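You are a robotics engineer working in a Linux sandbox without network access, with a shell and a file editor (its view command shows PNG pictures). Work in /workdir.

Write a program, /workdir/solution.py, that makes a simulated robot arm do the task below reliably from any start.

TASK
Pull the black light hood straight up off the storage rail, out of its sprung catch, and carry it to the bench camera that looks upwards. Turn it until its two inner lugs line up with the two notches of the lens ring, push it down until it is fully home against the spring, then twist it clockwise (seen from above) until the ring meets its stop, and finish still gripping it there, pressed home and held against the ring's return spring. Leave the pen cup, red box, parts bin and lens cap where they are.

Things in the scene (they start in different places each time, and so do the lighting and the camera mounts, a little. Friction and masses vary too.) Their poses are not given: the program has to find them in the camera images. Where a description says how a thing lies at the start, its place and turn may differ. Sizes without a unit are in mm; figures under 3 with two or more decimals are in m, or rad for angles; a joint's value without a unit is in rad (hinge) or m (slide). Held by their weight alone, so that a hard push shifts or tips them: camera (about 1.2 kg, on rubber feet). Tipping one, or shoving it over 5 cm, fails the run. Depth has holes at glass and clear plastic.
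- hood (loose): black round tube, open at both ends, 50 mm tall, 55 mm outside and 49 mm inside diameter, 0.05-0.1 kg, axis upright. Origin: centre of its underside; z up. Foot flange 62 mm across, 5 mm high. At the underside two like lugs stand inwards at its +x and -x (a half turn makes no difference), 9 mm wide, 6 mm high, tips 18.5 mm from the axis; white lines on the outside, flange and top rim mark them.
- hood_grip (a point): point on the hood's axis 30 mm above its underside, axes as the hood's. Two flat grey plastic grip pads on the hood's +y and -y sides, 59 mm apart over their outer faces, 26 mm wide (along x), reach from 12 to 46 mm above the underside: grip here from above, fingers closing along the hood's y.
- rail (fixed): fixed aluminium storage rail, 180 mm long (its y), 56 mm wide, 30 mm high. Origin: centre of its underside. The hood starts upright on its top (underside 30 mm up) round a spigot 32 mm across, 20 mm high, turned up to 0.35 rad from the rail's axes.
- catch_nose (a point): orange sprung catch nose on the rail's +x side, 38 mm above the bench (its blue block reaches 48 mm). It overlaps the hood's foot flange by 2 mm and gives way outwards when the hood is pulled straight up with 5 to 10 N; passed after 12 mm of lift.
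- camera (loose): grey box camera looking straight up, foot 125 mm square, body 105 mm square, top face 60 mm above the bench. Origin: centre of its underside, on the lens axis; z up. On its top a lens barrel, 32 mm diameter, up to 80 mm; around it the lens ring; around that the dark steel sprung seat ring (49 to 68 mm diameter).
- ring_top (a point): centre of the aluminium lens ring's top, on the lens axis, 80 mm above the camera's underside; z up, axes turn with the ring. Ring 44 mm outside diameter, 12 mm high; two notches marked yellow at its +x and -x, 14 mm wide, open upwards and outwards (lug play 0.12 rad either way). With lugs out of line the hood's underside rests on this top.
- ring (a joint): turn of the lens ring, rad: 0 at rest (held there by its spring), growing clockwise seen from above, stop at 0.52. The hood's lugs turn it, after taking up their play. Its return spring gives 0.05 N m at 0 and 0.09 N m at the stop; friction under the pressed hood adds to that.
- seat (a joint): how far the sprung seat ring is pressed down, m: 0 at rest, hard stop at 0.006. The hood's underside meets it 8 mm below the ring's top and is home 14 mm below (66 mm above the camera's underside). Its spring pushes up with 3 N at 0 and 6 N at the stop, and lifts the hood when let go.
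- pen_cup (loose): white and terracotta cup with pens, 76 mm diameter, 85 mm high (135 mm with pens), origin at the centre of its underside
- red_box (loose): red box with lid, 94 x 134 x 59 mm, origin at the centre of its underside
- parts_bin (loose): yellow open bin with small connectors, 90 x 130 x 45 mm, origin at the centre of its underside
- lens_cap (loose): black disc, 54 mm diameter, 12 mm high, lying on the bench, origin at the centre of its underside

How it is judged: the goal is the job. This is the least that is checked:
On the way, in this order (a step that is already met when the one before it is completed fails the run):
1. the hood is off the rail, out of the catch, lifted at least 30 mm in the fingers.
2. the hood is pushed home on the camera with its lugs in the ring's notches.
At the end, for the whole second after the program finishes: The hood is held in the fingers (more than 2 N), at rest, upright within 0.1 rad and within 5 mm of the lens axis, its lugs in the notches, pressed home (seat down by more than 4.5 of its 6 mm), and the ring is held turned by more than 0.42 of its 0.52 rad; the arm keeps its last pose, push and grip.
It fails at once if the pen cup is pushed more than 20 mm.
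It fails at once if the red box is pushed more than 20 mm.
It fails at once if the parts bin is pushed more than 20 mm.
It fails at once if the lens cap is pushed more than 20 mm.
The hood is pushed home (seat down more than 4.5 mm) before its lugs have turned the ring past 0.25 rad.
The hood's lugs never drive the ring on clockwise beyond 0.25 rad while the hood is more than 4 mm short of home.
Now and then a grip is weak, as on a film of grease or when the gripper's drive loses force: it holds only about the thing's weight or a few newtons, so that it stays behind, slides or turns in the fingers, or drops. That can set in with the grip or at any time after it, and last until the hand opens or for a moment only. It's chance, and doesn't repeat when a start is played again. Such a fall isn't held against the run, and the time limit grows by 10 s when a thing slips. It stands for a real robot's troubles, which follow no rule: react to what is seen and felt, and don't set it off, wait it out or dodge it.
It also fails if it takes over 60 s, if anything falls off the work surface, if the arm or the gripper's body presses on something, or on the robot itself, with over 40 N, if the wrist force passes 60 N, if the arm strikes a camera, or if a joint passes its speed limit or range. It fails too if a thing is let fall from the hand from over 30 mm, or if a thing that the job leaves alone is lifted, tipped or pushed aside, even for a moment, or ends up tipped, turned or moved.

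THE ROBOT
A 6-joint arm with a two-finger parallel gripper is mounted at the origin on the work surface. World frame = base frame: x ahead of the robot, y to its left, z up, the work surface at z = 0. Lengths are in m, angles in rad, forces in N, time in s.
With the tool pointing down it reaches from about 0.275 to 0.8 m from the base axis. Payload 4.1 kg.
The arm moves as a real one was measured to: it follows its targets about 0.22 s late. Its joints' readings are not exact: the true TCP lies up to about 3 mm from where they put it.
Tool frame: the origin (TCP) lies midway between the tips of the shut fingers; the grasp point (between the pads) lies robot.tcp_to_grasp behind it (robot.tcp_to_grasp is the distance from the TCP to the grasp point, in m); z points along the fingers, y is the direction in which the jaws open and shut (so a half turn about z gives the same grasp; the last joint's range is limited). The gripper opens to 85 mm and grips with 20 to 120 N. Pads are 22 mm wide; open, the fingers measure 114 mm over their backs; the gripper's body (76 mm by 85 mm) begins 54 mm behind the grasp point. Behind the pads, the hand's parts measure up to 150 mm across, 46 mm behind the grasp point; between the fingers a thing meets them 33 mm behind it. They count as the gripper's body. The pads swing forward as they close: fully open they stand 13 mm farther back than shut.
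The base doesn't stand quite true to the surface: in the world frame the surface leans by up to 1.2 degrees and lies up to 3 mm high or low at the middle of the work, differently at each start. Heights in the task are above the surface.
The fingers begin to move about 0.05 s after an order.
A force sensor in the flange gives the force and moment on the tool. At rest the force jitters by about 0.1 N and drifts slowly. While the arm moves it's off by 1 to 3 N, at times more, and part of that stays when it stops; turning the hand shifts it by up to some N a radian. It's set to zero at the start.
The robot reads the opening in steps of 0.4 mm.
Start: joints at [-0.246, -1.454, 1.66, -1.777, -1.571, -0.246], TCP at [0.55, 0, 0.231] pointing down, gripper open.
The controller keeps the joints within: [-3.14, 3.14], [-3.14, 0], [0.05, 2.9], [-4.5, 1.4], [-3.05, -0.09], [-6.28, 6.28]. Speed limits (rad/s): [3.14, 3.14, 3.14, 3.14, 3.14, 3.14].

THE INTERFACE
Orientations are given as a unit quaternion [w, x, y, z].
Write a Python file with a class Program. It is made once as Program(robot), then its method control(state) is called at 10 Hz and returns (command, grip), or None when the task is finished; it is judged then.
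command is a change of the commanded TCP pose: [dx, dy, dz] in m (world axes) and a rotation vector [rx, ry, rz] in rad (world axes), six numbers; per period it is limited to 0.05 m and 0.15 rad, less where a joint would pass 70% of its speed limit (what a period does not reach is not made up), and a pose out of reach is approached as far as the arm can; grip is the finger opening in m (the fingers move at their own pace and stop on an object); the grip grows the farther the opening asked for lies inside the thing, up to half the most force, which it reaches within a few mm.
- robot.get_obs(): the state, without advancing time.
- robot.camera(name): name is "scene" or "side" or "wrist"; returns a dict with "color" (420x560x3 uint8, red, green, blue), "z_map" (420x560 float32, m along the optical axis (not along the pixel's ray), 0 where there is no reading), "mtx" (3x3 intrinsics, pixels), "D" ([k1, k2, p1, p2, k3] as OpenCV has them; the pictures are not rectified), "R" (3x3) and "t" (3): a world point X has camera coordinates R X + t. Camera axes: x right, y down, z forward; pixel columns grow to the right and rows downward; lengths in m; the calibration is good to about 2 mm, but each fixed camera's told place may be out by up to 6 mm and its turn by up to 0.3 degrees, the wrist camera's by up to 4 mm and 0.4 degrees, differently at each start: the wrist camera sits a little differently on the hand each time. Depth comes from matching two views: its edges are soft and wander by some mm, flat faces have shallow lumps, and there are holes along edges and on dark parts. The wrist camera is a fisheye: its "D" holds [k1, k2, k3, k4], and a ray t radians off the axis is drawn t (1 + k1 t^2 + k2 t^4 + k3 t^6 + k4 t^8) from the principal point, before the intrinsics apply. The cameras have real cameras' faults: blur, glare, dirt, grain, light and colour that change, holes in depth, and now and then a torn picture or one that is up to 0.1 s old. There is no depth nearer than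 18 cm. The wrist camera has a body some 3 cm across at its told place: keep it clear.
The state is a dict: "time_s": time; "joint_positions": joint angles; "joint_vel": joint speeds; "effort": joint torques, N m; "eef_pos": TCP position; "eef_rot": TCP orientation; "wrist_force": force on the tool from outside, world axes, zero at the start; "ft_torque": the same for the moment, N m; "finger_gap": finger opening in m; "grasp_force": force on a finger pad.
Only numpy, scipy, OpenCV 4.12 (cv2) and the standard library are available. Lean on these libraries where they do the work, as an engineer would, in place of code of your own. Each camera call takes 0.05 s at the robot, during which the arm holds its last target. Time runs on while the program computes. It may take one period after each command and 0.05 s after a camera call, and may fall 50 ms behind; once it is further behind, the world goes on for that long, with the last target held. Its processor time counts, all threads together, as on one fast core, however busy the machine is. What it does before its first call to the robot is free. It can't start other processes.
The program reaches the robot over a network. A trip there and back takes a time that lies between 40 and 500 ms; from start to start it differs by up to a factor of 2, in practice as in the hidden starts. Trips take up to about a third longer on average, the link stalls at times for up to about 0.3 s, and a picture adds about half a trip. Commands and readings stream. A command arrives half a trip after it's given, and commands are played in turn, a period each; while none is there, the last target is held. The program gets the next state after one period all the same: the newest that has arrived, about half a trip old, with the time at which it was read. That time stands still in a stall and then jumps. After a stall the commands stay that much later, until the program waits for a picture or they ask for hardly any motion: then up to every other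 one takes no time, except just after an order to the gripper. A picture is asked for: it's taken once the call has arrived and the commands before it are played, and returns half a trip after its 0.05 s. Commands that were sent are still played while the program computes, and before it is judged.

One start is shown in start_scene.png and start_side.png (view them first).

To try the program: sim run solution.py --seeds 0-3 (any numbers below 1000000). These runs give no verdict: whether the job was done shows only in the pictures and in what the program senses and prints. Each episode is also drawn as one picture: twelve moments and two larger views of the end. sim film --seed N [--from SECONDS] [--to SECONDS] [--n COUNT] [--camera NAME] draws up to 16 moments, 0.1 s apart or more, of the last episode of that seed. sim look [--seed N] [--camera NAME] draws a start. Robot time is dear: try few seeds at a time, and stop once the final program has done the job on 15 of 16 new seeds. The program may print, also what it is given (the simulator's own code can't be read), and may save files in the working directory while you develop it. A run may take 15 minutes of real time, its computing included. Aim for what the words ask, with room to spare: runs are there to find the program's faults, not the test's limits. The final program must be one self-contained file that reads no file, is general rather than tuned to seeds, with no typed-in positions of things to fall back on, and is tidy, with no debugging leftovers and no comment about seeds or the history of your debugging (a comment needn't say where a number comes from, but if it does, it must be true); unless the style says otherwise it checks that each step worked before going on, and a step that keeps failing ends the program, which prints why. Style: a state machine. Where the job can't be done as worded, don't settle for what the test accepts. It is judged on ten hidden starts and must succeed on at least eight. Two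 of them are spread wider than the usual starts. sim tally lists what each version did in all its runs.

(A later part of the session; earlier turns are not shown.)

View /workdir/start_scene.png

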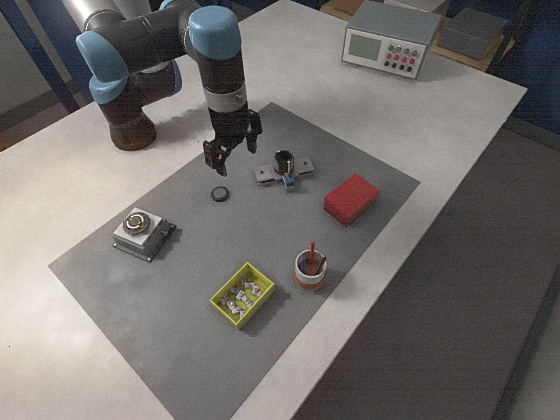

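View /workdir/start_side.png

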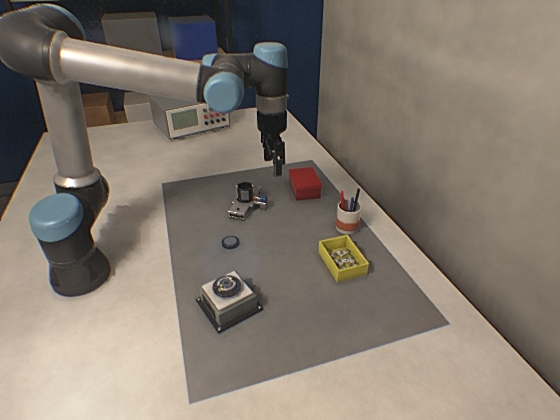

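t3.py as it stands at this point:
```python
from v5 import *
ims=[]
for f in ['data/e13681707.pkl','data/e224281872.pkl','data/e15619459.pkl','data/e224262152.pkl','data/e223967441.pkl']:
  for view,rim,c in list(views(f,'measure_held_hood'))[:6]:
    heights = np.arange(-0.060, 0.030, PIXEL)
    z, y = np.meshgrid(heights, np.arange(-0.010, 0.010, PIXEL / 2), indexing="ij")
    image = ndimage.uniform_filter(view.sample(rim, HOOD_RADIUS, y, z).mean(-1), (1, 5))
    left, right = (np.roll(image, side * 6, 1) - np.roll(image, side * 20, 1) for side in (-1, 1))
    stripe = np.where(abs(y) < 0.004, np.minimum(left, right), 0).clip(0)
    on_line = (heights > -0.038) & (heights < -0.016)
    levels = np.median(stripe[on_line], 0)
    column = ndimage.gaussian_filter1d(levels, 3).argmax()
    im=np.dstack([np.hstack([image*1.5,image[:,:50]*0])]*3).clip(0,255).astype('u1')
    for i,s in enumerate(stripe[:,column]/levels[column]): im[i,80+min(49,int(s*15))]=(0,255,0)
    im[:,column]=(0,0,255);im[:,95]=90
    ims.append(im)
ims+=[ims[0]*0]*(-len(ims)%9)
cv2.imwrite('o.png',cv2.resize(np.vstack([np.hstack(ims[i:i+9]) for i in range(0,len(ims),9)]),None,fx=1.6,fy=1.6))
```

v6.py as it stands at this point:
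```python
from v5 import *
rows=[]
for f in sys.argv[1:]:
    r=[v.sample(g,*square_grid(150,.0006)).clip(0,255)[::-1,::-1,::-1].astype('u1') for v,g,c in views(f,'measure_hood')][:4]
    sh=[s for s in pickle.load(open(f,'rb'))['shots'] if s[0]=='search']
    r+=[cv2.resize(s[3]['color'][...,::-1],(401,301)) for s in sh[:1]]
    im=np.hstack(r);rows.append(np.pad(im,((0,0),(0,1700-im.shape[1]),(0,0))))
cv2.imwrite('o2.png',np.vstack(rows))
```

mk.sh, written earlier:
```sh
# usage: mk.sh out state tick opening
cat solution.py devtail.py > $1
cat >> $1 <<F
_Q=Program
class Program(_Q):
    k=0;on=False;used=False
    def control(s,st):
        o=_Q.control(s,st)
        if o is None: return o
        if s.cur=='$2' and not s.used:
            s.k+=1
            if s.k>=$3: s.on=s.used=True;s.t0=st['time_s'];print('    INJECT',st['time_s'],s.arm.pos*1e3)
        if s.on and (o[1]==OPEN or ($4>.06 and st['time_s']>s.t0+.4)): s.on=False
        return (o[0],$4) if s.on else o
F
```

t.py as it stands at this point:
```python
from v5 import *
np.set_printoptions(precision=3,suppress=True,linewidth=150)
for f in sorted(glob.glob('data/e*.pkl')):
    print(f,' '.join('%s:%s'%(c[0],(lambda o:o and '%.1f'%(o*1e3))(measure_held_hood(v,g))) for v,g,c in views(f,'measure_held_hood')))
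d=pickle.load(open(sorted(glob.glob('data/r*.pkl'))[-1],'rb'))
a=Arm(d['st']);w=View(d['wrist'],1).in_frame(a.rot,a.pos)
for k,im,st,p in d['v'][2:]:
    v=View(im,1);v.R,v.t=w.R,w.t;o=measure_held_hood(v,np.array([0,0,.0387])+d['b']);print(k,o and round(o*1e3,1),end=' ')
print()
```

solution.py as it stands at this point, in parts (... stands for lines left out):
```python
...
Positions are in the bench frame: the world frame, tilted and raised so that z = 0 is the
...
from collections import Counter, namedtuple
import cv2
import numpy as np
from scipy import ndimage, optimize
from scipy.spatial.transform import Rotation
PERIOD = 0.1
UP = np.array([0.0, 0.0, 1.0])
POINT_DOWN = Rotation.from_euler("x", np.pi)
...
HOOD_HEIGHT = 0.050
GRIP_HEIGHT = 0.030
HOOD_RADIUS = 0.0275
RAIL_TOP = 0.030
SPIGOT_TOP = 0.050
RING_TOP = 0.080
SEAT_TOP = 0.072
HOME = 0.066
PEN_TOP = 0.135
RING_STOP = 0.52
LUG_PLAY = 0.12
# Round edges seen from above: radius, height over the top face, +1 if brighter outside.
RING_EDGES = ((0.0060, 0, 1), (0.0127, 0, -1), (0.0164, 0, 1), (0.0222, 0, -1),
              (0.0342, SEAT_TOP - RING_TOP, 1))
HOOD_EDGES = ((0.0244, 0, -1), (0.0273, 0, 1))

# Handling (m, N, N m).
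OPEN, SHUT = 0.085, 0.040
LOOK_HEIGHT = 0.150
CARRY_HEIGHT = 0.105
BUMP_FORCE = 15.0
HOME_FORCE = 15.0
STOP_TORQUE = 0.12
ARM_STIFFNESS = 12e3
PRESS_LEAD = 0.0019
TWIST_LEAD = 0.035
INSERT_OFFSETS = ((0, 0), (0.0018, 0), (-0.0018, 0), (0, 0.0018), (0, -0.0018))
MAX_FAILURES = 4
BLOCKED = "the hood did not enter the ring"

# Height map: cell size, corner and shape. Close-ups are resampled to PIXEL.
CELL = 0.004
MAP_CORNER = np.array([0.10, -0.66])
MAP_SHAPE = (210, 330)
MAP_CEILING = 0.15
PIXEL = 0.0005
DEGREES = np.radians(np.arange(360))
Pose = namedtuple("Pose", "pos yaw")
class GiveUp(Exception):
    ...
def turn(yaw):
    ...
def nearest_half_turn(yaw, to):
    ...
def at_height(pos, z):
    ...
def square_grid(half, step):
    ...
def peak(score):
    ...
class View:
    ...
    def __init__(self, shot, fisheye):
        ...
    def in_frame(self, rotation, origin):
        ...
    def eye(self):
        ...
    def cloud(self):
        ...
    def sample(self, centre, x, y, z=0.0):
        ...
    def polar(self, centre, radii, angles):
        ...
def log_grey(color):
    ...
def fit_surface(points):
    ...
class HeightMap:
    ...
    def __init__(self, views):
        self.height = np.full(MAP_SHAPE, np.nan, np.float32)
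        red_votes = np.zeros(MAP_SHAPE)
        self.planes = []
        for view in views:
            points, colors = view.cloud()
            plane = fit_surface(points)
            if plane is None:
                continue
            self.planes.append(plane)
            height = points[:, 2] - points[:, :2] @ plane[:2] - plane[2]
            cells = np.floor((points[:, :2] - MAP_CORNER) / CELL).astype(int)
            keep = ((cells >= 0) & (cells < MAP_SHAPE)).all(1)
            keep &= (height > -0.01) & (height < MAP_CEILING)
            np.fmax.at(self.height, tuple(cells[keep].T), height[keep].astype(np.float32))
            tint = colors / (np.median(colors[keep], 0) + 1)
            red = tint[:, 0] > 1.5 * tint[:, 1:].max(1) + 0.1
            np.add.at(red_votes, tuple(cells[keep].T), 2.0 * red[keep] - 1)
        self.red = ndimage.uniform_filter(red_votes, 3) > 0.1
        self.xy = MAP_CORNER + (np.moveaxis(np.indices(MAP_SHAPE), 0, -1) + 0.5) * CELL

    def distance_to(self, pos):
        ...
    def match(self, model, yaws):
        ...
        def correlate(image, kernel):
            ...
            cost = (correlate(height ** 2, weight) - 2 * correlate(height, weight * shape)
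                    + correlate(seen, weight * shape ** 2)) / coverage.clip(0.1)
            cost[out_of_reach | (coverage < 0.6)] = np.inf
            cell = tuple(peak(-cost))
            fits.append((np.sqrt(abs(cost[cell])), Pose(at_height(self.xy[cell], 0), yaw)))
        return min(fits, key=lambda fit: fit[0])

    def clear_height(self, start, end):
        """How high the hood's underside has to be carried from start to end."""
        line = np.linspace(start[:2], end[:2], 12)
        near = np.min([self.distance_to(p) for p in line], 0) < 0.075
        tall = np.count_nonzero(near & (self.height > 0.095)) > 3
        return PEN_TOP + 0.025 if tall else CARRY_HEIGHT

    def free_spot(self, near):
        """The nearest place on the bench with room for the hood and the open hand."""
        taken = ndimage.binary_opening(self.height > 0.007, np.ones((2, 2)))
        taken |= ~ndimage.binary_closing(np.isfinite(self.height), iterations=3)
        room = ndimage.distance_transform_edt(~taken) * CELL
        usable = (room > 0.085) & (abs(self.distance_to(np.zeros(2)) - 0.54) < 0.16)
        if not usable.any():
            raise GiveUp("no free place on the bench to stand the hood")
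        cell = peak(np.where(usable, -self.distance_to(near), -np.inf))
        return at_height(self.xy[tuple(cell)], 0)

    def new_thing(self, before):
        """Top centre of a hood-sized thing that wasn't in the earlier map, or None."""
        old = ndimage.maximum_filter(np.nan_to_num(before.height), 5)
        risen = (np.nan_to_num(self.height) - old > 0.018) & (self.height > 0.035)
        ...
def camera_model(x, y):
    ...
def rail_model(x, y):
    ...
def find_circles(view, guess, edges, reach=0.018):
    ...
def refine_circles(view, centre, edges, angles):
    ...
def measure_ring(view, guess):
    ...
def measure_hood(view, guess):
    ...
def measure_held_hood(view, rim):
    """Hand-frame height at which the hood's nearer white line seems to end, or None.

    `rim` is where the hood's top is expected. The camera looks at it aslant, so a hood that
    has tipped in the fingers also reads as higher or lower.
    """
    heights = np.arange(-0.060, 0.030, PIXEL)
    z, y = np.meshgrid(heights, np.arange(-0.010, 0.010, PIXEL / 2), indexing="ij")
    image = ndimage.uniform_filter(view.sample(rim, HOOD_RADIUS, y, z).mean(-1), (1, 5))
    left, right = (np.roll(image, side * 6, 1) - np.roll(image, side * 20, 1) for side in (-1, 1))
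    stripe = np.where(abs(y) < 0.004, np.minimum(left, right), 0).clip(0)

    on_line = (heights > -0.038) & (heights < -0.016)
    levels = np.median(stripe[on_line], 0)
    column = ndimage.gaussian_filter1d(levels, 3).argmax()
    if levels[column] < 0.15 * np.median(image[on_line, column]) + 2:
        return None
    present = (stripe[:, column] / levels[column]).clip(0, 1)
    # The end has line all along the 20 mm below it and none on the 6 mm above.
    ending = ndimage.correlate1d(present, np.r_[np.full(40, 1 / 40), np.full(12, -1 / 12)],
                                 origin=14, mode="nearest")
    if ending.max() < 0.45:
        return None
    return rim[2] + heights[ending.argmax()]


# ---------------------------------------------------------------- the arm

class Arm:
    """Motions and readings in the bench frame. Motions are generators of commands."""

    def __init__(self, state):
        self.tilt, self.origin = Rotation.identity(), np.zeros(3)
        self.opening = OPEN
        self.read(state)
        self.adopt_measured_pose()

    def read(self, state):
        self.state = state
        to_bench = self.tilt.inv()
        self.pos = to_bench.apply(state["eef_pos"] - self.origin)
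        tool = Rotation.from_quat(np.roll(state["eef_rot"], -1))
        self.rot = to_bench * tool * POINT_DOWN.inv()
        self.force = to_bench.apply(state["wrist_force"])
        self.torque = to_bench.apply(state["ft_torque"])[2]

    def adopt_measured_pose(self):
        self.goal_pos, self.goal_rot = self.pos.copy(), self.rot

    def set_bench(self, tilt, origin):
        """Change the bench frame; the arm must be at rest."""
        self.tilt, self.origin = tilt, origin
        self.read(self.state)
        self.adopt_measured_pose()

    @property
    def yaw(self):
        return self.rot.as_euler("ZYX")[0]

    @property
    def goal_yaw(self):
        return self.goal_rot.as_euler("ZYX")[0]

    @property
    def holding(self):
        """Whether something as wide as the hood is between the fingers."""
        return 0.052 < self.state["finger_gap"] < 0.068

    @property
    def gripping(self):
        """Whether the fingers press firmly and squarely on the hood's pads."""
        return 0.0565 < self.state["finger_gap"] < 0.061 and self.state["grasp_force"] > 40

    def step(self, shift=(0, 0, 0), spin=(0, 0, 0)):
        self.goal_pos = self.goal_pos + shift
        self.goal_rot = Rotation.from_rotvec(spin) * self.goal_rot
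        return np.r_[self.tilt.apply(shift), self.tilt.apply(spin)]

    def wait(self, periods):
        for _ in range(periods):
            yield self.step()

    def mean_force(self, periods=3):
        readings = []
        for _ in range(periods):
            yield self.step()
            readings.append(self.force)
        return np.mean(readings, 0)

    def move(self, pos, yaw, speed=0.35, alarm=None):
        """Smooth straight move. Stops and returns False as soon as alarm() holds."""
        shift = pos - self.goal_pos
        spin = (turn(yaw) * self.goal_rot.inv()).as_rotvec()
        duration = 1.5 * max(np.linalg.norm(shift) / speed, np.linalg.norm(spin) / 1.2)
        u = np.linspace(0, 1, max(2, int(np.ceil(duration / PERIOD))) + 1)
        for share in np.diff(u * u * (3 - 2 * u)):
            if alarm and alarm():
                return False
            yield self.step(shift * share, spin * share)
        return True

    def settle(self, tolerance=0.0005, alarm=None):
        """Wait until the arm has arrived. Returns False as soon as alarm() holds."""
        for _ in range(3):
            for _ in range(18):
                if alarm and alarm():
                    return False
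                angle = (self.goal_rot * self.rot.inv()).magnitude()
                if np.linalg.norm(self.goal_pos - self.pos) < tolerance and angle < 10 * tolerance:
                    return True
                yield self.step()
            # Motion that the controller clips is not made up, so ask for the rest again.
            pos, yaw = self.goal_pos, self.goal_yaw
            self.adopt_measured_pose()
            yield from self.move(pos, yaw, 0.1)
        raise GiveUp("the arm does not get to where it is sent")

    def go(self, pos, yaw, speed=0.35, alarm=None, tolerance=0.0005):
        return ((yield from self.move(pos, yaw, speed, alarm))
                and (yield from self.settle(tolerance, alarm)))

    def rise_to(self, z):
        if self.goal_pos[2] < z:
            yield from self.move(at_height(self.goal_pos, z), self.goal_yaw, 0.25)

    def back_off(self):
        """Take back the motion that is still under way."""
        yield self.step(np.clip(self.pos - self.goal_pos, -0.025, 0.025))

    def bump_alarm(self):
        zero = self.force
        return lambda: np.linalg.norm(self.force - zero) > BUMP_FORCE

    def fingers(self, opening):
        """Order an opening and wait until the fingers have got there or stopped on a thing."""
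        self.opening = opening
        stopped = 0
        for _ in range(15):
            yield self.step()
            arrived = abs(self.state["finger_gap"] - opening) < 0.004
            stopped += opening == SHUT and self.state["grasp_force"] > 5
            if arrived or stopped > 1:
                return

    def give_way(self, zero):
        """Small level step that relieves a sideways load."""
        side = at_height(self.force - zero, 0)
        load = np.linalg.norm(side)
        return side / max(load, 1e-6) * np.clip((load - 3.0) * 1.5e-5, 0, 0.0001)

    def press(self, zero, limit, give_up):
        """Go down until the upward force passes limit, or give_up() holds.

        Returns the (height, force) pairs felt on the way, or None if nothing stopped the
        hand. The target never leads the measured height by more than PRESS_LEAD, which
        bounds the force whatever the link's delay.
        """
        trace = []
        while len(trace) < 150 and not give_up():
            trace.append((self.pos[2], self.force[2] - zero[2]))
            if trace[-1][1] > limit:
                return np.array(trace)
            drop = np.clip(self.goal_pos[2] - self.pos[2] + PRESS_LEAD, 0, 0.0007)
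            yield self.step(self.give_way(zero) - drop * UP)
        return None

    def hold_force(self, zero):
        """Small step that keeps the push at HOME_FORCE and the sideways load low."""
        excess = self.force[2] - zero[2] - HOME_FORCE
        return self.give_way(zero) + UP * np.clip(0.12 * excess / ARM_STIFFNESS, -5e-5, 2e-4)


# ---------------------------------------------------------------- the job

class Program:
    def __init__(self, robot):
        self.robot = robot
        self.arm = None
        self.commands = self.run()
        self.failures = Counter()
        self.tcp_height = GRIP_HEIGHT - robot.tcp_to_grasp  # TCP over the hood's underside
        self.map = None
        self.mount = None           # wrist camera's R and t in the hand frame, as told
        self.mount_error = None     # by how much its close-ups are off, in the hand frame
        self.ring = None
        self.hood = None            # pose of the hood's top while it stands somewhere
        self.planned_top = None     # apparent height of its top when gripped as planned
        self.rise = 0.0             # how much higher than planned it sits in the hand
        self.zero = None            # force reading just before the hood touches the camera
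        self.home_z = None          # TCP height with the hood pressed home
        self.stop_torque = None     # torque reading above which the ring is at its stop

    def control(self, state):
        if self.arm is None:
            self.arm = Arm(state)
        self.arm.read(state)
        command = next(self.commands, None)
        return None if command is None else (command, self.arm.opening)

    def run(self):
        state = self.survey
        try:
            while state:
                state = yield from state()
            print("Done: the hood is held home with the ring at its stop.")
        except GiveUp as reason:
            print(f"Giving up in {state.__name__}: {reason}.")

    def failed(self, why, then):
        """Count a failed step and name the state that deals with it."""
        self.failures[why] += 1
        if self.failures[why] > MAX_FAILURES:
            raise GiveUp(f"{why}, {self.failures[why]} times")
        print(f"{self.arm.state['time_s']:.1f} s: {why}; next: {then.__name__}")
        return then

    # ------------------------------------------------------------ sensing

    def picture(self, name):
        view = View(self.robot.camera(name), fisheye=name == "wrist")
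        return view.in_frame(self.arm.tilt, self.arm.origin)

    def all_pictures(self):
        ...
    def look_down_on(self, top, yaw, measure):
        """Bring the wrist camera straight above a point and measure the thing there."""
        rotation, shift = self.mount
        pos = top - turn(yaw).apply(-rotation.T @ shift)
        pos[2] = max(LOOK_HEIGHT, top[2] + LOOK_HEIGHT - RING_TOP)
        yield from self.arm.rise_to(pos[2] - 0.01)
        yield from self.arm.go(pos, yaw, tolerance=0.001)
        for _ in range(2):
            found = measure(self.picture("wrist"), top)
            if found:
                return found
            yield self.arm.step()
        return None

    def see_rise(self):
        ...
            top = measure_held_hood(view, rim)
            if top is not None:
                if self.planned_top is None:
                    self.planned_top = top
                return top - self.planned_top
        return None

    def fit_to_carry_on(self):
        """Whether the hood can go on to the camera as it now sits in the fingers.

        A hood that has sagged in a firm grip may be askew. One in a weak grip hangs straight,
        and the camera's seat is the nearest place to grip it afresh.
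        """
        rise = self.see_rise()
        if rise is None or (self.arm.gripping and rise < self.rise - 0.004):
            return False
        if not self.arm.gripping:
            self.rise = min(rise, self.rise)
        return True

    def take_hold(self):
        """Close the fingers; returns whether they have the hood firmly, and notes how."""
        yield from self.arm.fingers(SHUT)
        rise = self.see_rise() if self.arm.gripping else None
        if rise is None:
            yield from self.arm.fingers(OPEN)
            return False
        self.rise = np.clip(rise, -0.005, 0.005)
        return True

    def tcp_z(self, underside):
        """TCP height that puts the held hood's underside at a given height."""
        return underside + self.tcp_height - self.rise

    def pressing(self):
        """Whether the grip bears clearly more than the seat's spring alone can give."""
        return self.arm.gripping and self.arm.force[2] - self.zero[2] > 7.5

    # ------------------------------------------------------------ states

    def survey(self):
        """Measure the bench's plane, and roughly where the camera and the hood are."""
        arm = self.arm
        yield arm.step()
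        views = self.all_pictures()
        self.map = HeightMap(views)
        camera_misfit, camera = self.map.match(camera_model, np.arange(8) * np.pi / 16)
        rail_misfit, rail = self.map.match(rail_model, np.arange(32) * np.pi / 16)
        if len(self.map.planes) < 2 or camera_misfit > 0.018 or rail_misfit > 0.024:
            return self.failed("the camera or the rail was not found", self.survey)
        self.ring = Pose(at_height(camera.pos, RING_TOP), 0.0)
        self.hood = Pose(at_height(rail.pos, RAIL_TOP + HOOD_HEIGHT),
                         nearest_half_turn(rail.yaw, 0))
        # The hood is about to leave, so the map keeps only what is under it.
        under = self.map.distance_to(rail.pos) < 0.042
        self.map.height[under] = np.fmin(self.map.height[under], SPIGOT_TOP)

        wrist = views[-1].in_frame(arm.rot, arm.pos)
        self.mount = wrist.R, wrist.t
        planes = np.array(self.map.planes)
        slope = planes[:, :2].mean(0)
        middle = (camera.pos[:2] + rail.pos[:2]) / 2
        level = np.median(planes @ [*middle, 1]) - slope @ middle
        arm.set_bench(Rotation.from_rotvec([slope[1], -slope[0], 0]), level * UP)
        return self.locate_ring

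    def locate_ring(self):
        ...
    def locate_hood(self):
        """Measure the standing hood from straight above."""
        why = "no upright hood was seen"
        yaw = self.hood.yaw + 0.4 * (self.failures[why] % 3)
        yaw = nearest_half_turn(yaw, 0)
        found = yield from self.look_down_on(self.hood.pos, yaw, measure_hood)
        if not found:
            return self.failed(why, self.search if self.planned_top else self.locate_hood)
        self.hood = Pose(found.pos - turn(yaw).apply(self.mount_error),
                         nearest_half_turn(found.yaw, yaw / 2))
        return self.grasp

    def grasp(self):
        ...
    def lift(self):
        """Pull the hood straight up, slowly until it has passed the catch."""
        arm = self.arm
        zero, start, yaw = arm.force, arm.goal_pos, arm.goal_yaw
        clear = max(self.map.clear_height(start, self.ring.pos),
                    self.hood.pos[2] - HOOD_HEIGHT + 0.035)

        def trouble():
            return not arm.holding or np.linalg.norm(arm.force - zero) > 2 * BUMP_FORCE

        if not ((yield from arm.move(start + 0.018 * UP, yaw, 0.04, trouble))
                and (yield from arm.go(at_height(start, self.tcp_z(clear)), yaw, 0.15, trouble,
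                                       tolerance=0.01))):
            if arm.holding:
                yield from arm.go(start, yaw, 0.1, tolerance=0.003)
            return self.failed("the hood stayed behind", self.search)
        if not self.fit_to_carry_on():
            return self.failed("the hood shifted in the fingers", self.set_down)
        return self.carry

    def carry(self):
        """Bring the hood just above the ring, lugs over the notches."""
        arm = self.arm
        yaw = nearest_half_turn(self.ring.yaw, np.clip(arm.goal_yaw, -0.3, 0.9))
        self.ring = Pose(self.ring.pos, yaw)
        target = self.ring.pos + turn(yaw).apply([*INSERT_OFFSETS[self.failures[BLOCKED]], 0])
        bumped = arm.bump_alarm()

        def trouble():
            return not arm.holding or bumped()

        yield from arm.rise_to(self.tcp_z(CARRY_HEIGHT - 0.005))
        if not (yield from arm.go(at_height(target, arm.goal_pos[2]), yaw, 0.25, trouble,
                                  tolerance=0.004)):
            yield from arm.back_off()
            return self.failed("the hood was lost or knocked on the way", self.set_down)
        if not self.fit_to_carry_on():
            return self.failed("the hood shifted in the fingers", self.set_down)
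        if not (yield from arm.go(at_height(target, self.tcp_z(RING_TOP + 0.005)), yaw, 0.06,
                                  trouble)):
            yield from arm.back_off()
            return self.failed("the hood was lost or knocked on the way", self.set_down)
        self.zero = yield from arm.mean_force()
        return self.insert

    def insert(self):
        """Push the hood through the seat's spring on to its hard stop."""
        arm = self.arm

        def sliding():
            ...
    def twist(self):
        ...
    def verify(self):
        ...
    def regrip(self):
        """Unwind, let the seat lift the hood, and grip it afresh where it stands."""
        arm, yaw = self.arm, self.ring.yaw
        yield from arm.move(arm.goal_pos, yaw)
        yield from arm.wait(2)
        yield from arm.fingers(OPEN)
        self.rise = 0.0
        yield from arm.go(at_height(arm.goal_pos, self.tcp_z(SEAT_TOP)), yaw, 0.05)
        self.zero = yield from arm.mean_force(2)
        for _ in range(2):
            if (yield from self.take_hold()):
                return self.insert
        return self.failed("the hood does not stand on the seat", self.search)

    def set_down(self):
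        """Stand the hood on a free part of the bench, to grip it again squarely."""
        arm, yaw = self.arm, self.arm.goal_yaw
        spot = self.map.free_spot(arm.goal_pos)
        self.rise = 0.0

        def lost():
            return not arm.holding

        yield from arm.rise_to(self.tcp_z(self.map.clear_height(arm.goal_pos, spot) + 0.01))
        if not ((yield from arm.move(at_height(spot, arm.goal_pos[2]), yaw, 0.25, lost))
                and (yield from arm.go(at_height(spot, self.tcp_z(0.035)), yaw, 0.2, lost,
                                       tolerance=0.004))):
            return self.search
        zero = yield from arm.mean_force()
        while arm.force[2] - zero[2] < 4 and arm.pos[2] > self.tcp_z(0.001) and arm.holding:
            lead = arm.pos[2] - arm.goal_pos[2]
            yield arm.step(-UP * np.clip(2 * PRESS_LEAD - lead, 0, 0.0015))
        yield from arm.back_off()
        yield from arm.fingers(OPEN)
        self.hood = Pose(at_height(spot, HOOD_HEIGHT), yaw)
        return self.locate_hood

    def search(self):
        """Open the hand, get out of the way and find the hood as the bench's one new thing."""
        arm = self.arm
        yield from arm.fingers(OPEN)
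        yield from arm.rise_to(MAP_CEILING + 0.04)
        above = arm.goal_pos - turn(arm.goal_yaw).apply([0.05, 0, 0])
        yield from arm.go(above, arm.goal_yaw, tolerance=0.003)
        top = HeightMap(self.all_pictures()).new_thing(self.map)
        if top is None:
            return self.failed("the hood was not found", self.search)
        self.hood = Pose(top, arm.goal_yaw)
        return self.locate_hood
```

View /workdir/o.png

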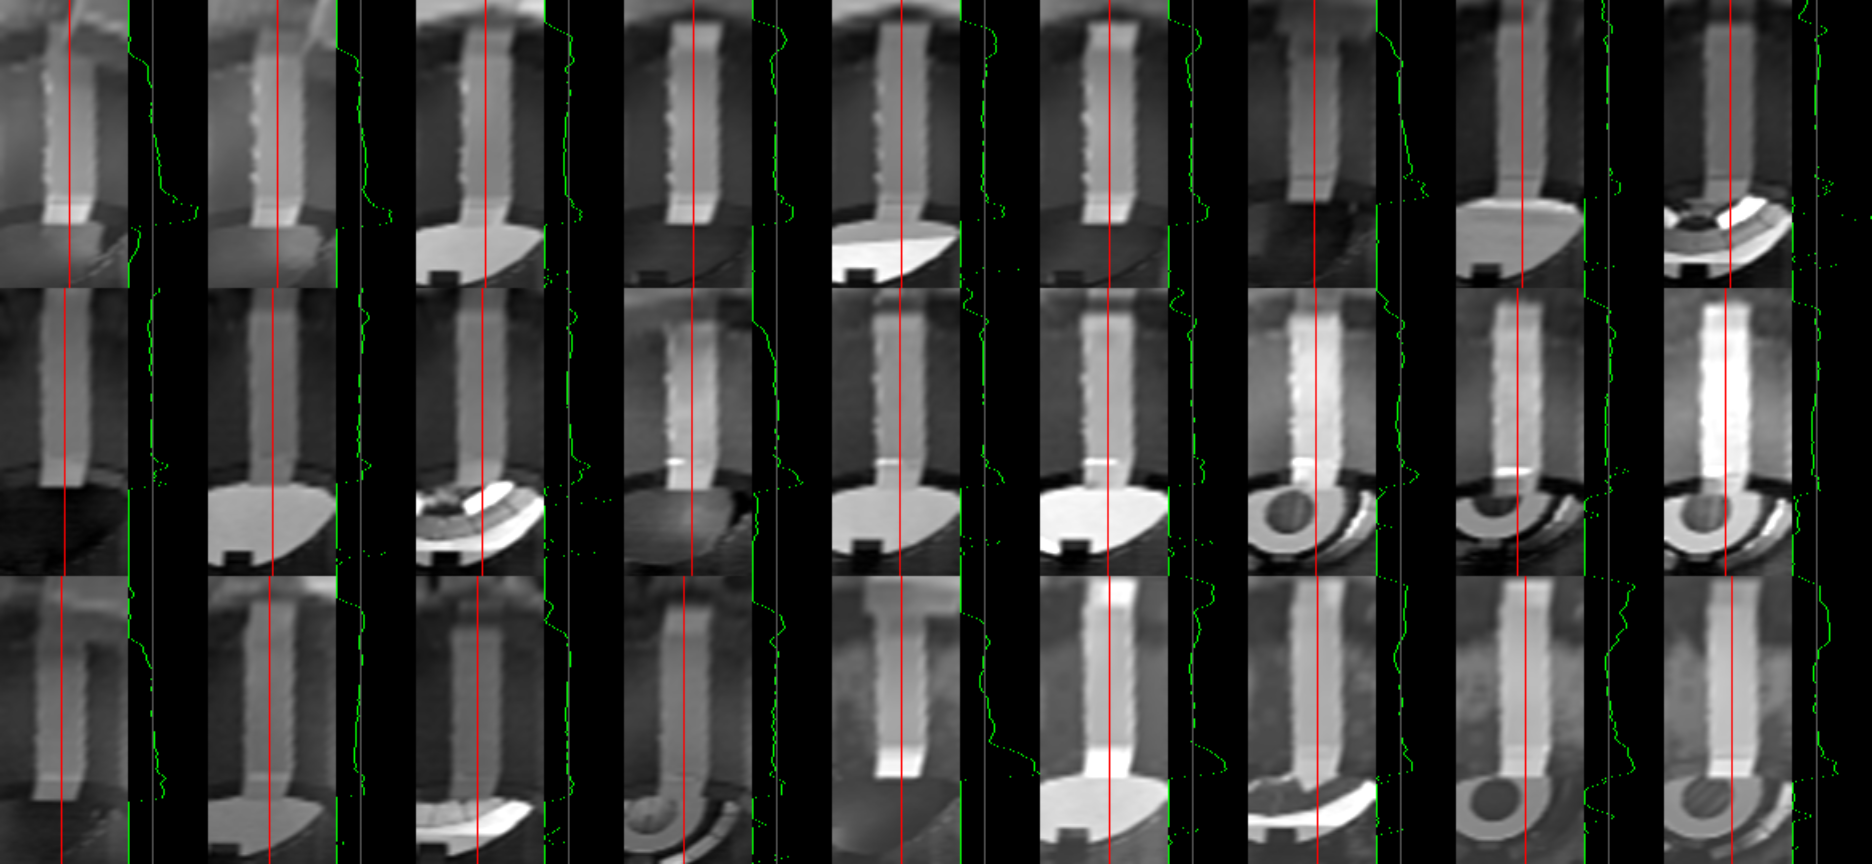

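```bash
cd /workdir; python3 - <<'E'
s=open('solution.py').read()
def rep(a,b):
    global s
    assert s.count(a)==1,(s.count(a),a)
    s=s.replace(a,b)
def between(a,b,new):
    global s
    i=s.index(a);j=s.index(b,i);s=s[:i]+new+s[j:]
between("    present = (stripe","# ---------------------------------------------------------------- the arm",'''    faded = (stripe[:, column] < 0.55 * levels[column]) & (heights > -0.022)
    return rim[2] + heights[faded.argmax()] if faded.any() else None


''')
between("    def clear_height","    def free_spot",'''    def clear_height(self, start, end):
        """How high the hood's underside or the fingertips have to travel from start to end.

        Only the pen cup is tall. It is known by its rim, as depth may miss its pens.
        """
        line = np.linspace(start[:2], end[:2], 20)
        near = np.min([self.distance_to(p) for p in line], 0) < 0.080
        return PEN_TOP + 0.025 if np.count_nonzero(near & self.tall) > 3 else CARRY_HEIGHT

    def note_parts(self, lens, hood):
        """Mark what else is tall, and keep only what is under the hood, which will leave."""
        under = self.distance_to(hood) < 0.045
        self.height[under] = np.minimum(self.height[under], SPIGOT_TOP)
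        solid = ndimage.median_filter(np.nan_to_num(self.height), 3)
        self.tall = (solid > 0.072) & (self.distance_to(lens) > 0.055)

''')
between("        # The hood is about to leave","\n        wrist = views[-1]","        self.map.note_parts(camera.pos, rail.pos)\n")
rep("        self.planes = []\n","        self.tall = np.zeros(MAP_SHAPE, bool)\n        self.planes = []\n")
rep("CARRY_HEIGHT = 0.105","CARRY_HEIGHT = 0.100")
between("    def fit_to_carry_on","    def tcp_z",'''    def take_hold(self):
        """Close the fingers; returns whether they have the hood firmly, and notes how."""
        yield from self.arm.fingers(SHUT)
        rise = self.see_rise() if self.arm.gripping else None
        if rise is None:
            yield from self.arm.fingers(OPEN)
            return False
        self.rise_at_grip = rise
        self.rise = np.clip(rise, -0.004, 0.004)
        return True

    def see_sag(self):
        """How far the hood has moved down since it was gripped; None if it isn't seen."""
        rise = self.see_rise()
        return None if rise is None else self.rise_at_grip - rise

''')
rep('''        self.rise = 0.0             # how much higher than planned it sits in the hand
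''','''        self.rise_at_grip = 0.0     # how much higher than that it looked at the last grip
        self.rise = 0.0             # how much higher than planned it is taken to sit now
''')
between("        def trouble():\n            return not arm.holding or np.linalg","    def carry(self)",'''        def trouble():
            return not arm.gripping or np.linalg.norm(arm.force - zero) > 2 * BUMP_FORCE

        lifted = ((yield from arm.move(start + 0.018 * UP, yaw, 0.04, trouble))
                  and (yield from arm.go(at_height(start, self.tcp_z(clear)), yaw, 0.15, trouble,
                                         tolerance=0.01)))
        if not lifted:
            yield from arm.back_off()
            if arm.holding:
                yield from self.lower(start[2])
            return self.failed("the grip did not hold in the lift", self.search)
        sag = self.see_sag()
        if sag is None or sag > MAX_SAG:
            return self.failed("the hood shifted in the fingers", self.set_down)
        return self.carry

''')
rep('''        if not self.fit_to_carry_on():
            return self.failed("the hood shifted in the fingers", self.set_down)
        if not (yield from arm.go(at_height(target''','''        # A hood that has sagged in a grip now firm may be askew. One in a weak grip hangs
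        # straight, and the seat under it is the nearest place to grip it afresh.
        sag = self.see_sag()
        if sag is None or (sag > MAX_SAG and arm.gripping):
            return self.failed("the hood shifted in the fingers", self.set_down)
        if sag > MAX_SAG:
            self.rise = self.rise_at_grip - sag
        if not (yield from arm.go(at_height(target''')
rep("MAX_FAILURES = 4\n","MAX_SAG = 0.004\nMAX_FAILURES = 4\n")
rep('''        rise = self.see_rise()
        yield arm.step()
        if not self.pressing() or (rise is not None and rise > self.rise + 0.005):''','''        sag = self.see_sag()
        yield arm.step()
        if not self.pressing() or (sag is not None and sag < -0.007):''')
between("        zero = yield from arm.mean_force()\n        while","        yield from arm.fingers(OPEN)\n        self.hood = Pose(at_height(spot","        yield from self.lower(self.tcp_z(0))\n")
rep('''        if not ((yield from arm.move(at_height(spot, arm.goal_pos[2]), yaw, 0.25, lost))
                and (yield from arm.go(at_height(spot, self.tcp_z(0.035)), yaw, 0.2, lost,
                                       tolerance=0.004))):
            return self.search
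''','''        if not (yield from arm.move(at_height(spot, arm.goal_pos[2]), yaw, 0.25, lost)):
            return self.search
''')
rep('''    def pressing(self):''','''    def lower(self, z):
        """Take the TCP straight down to z, or until the hood meets something."""
        arm = self.arm
        near = min(arm.goal_pos[2], z + 0.025)
        yield from arm.go(at_height(arm.goal_pos, near), arm.goal_yaw, 0.15, arm.bump_alarm(),
                          tolerance=0.004)
        zero = yield from arm.mean_force(2)
        yield from arm.press(zero, 4.0, lambda: arm.pos[2] < z + 0.002 or not arm.holding,
                             lead=2 * PRESS_LEAD)
        yield from arm.back_off()

    def pressing(self):''')
rep("def press(self, zero, limit, give_up):","def press(self, zero, limit, give_up, lead=PRESS_LEAD):")
rep("more than PRESS_LEAD, which\n        bounds the force","more than `lead`, which\n        bounds the force")
rep("self.pos[2] + PRESS_LEAD, 0, 0.0007)","self.pos[2] + lead, 0, 0.4 * lead)")
rep("    # ------------------------------------------------------------ sensing","    # ------------------------------------------------------------ shared steps")
open('solution.py','w').write(s)
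E
python3 t.py
cat > t4.py <<'E'
from solution import *
import pickle,glob
for f in sorted(glob.glob('data/e*.pkl')):
    sh=pickle.load(open(f,'rb'))['shots'][:3]
    m=HeightMap([View(s[3],s[1]=='wrist') for s in sh])
    a=m.match(camera_model, np.arange(8) * np.pi / 16);b=m.match(rail_model, np.arange(32) * np.pi / 16);m.note_parts(a[1].pos,b[1].pos)
    l,n=ndimage.label(ndimage.binary_dilation(m.tall,iterations=4))
    print(f,'%.1f %.1f'%(a[0]*1e3,b[0]*1e3),m.clear_height(a[1].pos,b[1].pos),[(int((m.tall&(l==i)).sum()),m.xy[l==i].mean(0).round(2).tolist()) for i in range(1,n+1)])
E
python3 t4.py
```

```text
data/e1015155.pkl g:47.7 l:46.7
data/e13681707.pkl g:49.2 g:49.7 l:48.7 g:48.7 l:47.7 g:48.7 l:47.7
data/e15619459.pkl g:42.2 l:40.7 c:40.2 i:40.7 r:43.7 i:43.2
data/e223957189.pkl 
data/e223967441.pkl g:42.2 l:41.7 c:41.2 i:44.2 v:42.2
data/e223993894.pkl g:48.7 l:47.7 l:47.7 l:48.7 c:48.7 c:49.2 l:44.2 l:44.2
data/e224008131.pkl g:47.7 l:46.7 c:48.2 i:48.7 v:47.7 v:47.7 r:44.7 r:44.7 l:49.2 c:47.2 i:46.7 i:46.7 v:48.2 v:47.7 r:47.2 r:46.7 r:46.7 r:46.7
data/e224259338.pkl g:47.2 l:46.2 c:48.7 i:48.7
data/e224262152.pkl g:48.7 l:47.7 c:48.7 i:47.7
data/e224281872.pkl g:42.2 l:40.2 c:40.2 g:41.2 l:39.2 c:40.7 g:41.2 l:33.2 c:33.2 i:33.7
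data/e224287744.pkl g:41.7 g:43.2 l:42.7 c:42.2 i:42.2
data/e2674821.pkl g:40.2 l:39.7
hood None open 44.2 gripped 43.7 lifted 43.2 hover 47.2 hover 45.7 home 44.7 end 44.2 
data/e1015155.pkl 5.6 14.6 0.1 [(235, [0.74, 0.01])]
data/e13681707.pkl 4.8 16.1 0.1 [(17, [0.11, 0.16]), (284, [0.72, 0.04])]
data/e15619459.pkl 5.7 16.4 0.1 [(240, [0.71, 0.01])]
data/e223957189.pkl 5.6 14.8 0.1 [(222, [0.77, 0.01])]
data/e223967441.pkl 5.2 14.7 0.1 [(3, [0.11, 0.16]), (240, [0.7, 0.02])]
data/e223993894.pkl 5.5 14.6 0.1 [(3, [0.11, 0.16]), (267, [0.73, 0.02])]
data/e224008131.pkl 5.3 14.8 0.1 [(244, [0.75, 0.03])]
data/e224259338.pkl 5.3 14.8 0.1 [(244, [0.75, 0.03])]
data/e224262152.pkl 5.5 14.6 0.1 [(3, [0.11, 0.16]), (267, [0.73, 0.02])]
data/e224281872.pkl 4.4 13.8 0.1 [(227, [0.74, 0.05])]
data/e224287744.pkl 5.6 14.8 0.1 [(222, [0.77, 0.01])]
data/e2674821.pkl 5.1 14.5 0.1 [(8, [0.11, 0.17]), (228, [0.72, 0.04])]
```

```bash
cd /workdir; python3 - <<'E'
s=open('solution.py').read()
def rep(a,b):
    global s
    assert s.count(a)==1,(s.count(a),a)
    s=s.replace(a,b)
def between(a,b,new):
    global s
    i=s.index(a);j=s.index(b,i);s=s[:i]+new+s[j:]
rep("def press(self, zero, limit, give_up, lead=PRESS_LEAD):","def press(self, zero, limit, give_up):")
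rep("more than `lead`, which\n        bounds the force","more than PRESS_LEAD, which\n        bounds the force")
rep("self.pos[2] + lead, 0, 0.4 * lead)","self.pos[2] + PRESS_LEAD, 0, 0.0007)")
between("    def lower(self","    def pressing",'''    def release_at(self, underside):
        """Lower the hood until its underside is at a height or meets something; let go."""
        arm = self.arm
        sag = self.see_sag()
        self.rise -= GRIP_HEIGHT if sag is None else sag
        z = self.tcp_z(underside)
        if arm.goal_pos[2] > z + 0.008:
            yield from arm.go(at_height(arm.goal_pos, z + 0.008), arm.goal_yaw, 0.15,
                              tolerance=0.002)
        zero = yield from arm.mean_force(2)
        yield from arm.press(zero, 4.0, lambda: arm.pos[2] < z + PRESS_LEAD or not arm.holding)
        yield from arm.fingers(OPEN)

''')
rep('''        clear = max(self.map.clear_height(start, self.ring.pos),
                    self.hood.pos[2] - HOOD_HEIGHT + 0.035)''','''        base = self.hood.pos[2] - HOOD_HEIGHT
        clear = max(self.map.clear_height(start, self.ring.pos), base + 0.035)''')
rep("yield from self.lower(start[2])","yield from self.release_at(base + 0.006)")
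between("    def set_down(self)","    def search(self)",'''    def set_down(self):
        """Stand the hood on a free part of the bench, to grip it again squarely."""
        arm, yaw = self.arm, self.arm.goal_yaw
        if not arm.holding:
            return self.search
        spot = self.map.free_spot(arm.goal_pos)
        yield from arm.rise_to(self.tcp_z(self.map.clear_height(arm.goal_pos, spot) + 0.015))
        yield from arm.move(at_height(spot, arm.goal_pos[2]), yaw, 0.25, lambda: not arm.holding)
        if not arm.holding:
            return self.failed("the hood was lost on the way to the bench", self.search)
        yield from self.release_at(0.001)
        self.hood = Pose(at_height(spot, HOOD_HEIGHT), yaw)
        return self.locate_hood

''')
rep("self.rise = self.rise_at_grip - sag","self.rise -= sag\n            self.rise_at_grip -= sag")
rep('''        yield from arm.go(at_height(arm.goal_pos, self.tcp_z(SEAT_TOP)), yaw, 0.05)
        self.zero = yield from arm.mean_force(2)
        for _ in range(2):
            if (yield from self.take_hold()):
                return self.insert
''','''        grip_pos = at_height(arm.goal_pos, self.tcp_z(SEAT_TOP))
        if (yield from arm.go(grip_pos, yaw, 0.05, arm.bump_alarm())):
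            self.zero = yield from arm.mean_force(2)
            for _ in range(2):
                if (yield from self.take_hold()):
                    return self.insert
        yield from arm.back_off()
''')
rep('''        pos[2] = max(LOOK_HEIGHT''','''        pos[:2] *= max(1, MIN_REACH / np.linalg.norm(pos[:2]))
        pos[2] = max(LOOK_HEIGHT''')
rep("LOOK_HEIGHT = 0.150\n","MIN_REACH = 0.300\nLOOK_HEIGHT = 0.150\n")
rep("STOP_TORQUE = 0.12","STOP_TORQUE = 0.15")
rep('why = "no upright hood was seen"','why = "no upright hood was seen (one on its side can\'t be picked up)"')
open('solution.py','w').write(s)
E
sh mk.sh d1.py lift 14 0.0589; sh mk.sh d2.py carry 30 0.064;  sh mk.sh d3.py insert 35 0.0589
# forced misplacement: exercise the blocked-insertion retry
cat solution.py devtail.py | sed 's/^INSERT_OFFSETS = ((0, 0),/INSERT_OFFSETS = ((0.0045, 0),/' > d4.py
sim run d1.py --seeds 8; sim run d2.py --seeds 9;  sim run d3.py --seeds 10; sim run d4.py --seeds 11
```

```text
seed 8: ran (43.33 s, 0.93 s of it while the program computed)
  peaks (forces smoothed over 0.04 s; joint_speed as a share of its limit): {'wrist_N': 28.57, 'joint_speed': 0.43}
  printed:
        measure_ring (array([ 427.28, -117.61,   80.  ]), -0.198)
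        measure_ring (array([ 425.78, -117.77,   80.  ]), -0.196)
        ring [ 426.62 -118.49   80.  ] err [-0.12  1.1   0.  ]
        measure_hood (array([462.34, 323.09,  80.  ]), 0.13)
        INJECT 13.7333 [462.91 322.14  78.88]
    18.0 s: the grip did not hold in the lift; next: search
        measure_hood (array([463.41, 322.11,  79.19]), 0.19)
        end insert z-home -1.1 xy [ 0.79 -0.42] F [-3.64  1.97 22.64] T 0.01 thr None turn -0.000
        end verify z-home -0.9 xy [-0.31 -0.39] F [-4.27  1.8  13.54] T 0.67 thr 0.33 turn 0.685
    Done: the hood is held home with the ring at its stop.
    survey@0.0 locate_ring@0.0 locate_hood@5.9 grasp@8.9 [49.2] lift@12.2 [-1.5] search@18.0 locate_hood@19.9 grasp@21.8 [1.0] lift@25.0 [-0.5] carry@26.9 [-0.5] insert@31.7 [4.5] twist@37.9 verify@41.4 data/e8358204.pkl
seed 8 drawn, picture: /workdir/pics/film_21_8.png
1 run
seed 9: ran (44.14 s, 1.46 s of it while the program computed)
  peaks (forces smoothed over 0.04 s; joint_speed as a share of its limit): {'wrist_N': 5.87, 'joint_speed': 0.46}
  printed:
        measure_ring (array([644.44, 110.92,  80.  ]), 0.682)
        measure_ring (array([645.94, 112.7 ,  80.  ]), 0.678)
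        ring [644.23 112.61  80.  ] err [ 1.31 -1.1   0.  ]
        measure_hood (array([ 446.84, -280.73,   80.  ]), 3.138)
        INJECT 17.0917 [638.43 100.79 111.33]
    17.3 s: the hood shifted in the fingers; next: set_down
    18.2 s: the hood was lost on the way to the bench; next: search
        measure_hood None
        measure_hood None
    23.5 s: no upright hood was seen (one on its side can't be picked up); next: search
        measure_hood None
        measure_hood None
    27.7 s: no upright hood was seen (one on its side can't be picked up); next: search
        measure_hood None
        measure_hood None
    34.3 s: no upright hood was seen (one on its side can't be picked up); next: search
        measure_hood None
        measure_hood None
    38.4 s: no upright hood was seen (one on its side can't be picked up); next: search
        measure_hood None
        measure_hood None
    Giving up in locate_hood: no upright hood was seen (one on its side can't be picked up), 5 times.
    survey@0.0 locate_ring@0.0 locate_hood@5.9 grasp@8.7 [47.7] lift@12.0 [-1.0] carry@13.9 [-20.0] set_down@17.3 search@18.2 locate_hood@20.0 search@23.5 locate_hood@24.8 search@27.7 locate_hood@29.0 search@34.3 locate_hood@35.6 search@38.4 locate_hood@39.6 data/e9672404.pkl
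seed 9 drawn, picture: /workdir/pics/film_22_9.png
1 run
seed 10: ran (32.55 s, 0.75 s of it while the program computed)
  peaks (forces smoothed over 0.04 s; joint_speed as a share of its limit): {'wrist_N': 24.15, 'joint_speed': 0.44}
  printed:
        measure_ring (array([ 463.97, -215.95,   80.  ]), 0.556)
        measure_ring (array([ 468.49, -213.67,   80.  ]), 0.56)
        ring [ 467.46 -217.23   80.  ] err [-1.68  3.31  0.  ]
        measure_hood (array([458.31, 109.29,  80.  ]), 2.765)
        INJECT 21.2583 [ 467.55 -217.3    83.39]
    21.9 s: the grip did not bear the push; next: regrip
        end insert z-home 4.0 xy [ 0.12 -0.09] F [-0.51  0.19  5.18] T 0.01 thr None turn 0.000
        end insert z-home 4.0 xy [ 0.7  -0.52] F [-2.64  3.1  22.24] T 0.00 thr None turn -0.000
        end verify z-home 4.2 xy [ 0.51 -0.96] F [-1.79 -1.22 15.77] T 0.53 thr 0.3 turn 0.697
    Done: the hood is held home with the ring at its stop.
    survey@0.0 locate_ring@0.0 locate_hood@6.3 grasp@8.5 [40.2] lift@11.8 [-0.5] carry@13.7 [0.5] insert@17.9 regrip@21.9 [9.0] insert@24.1 [14.5] twist@27.2 verify@30.6 data/e9718811.pkl
seed 10 drawn, picture: /workdir/pics/film_23_10.png
1 run
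seed 11: ran (47.6 s, 0.73 s of it while the program computed)
  peaks (forces smoothed over 0.04 s; joint_speed as a share of its limit): {'wrist_N': 35.35, 'joint_speed': 0.44}
  printed:
        measure_ring (array([ 342.96, -248.54,   80.  ]), -0.577)
        measure_ring (array([ 341.24, -245.05,   80.  ]), -0.584)
        ring [ 343.98 -245.87   80.  ] err [-2.56 -1.27  0.  ]
        measure_hood (array([431.77, 137.18,  80.  ]), 2.699)
    20.1 s: the hood did not enter the ring; next: carry
        end insert z-home 13.6 xy [ 4.01 -2.78] F [-2.77  3.81 18.59] T -0.04 thr None turn -0.000
    20.5 s: the hood was lost or knocked on the way; next: set_down
        measure_hood (array([ 439.52, -141.  ,   50.  ]), 2.56)
        end insert z-home -0.3 xy [ 1.8  -1.39] F [-4.4   5.28 24.83] T -0.02 thr None turn -0.000
        end verify z-home -0.1 xy [-0.33 -1.23] F [-7.43  0.65 14.05] T 0.59 thr 0.29 turn 0.691
    Done: the hood is held home with the ring at its stop.
    survey@0.0 locate_ring@0.0 locate_hood@6.6 grasp@9.1 [42.2] lift@12.2 [-1.5] carry@14.1 [-1.5] insert@18.4 carry@20.1 set_down@20.5 [-1.5] locate_hood@26.0 grasp@27.9 [0.0] lift@31.4 [-1.5] carry@33.5 [-1.0] insert@36.4 [-1.5] twist@42.3 verify@45.6 data/e10402110.pkl
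seed 11 drawn, picture: /workdir/pics/film_24_11.png
1 run
```

```bash
cd /workdir; sed -i "s#^for f in .*#for f in sys.argv[1:]:#" t3.py; python3 t3.py data/e9718811.pkl data/e8358204.pkl;  python3 v6.py data/e9672404.pkl
```

View /workdir/o.png

View /workdir/o2.png

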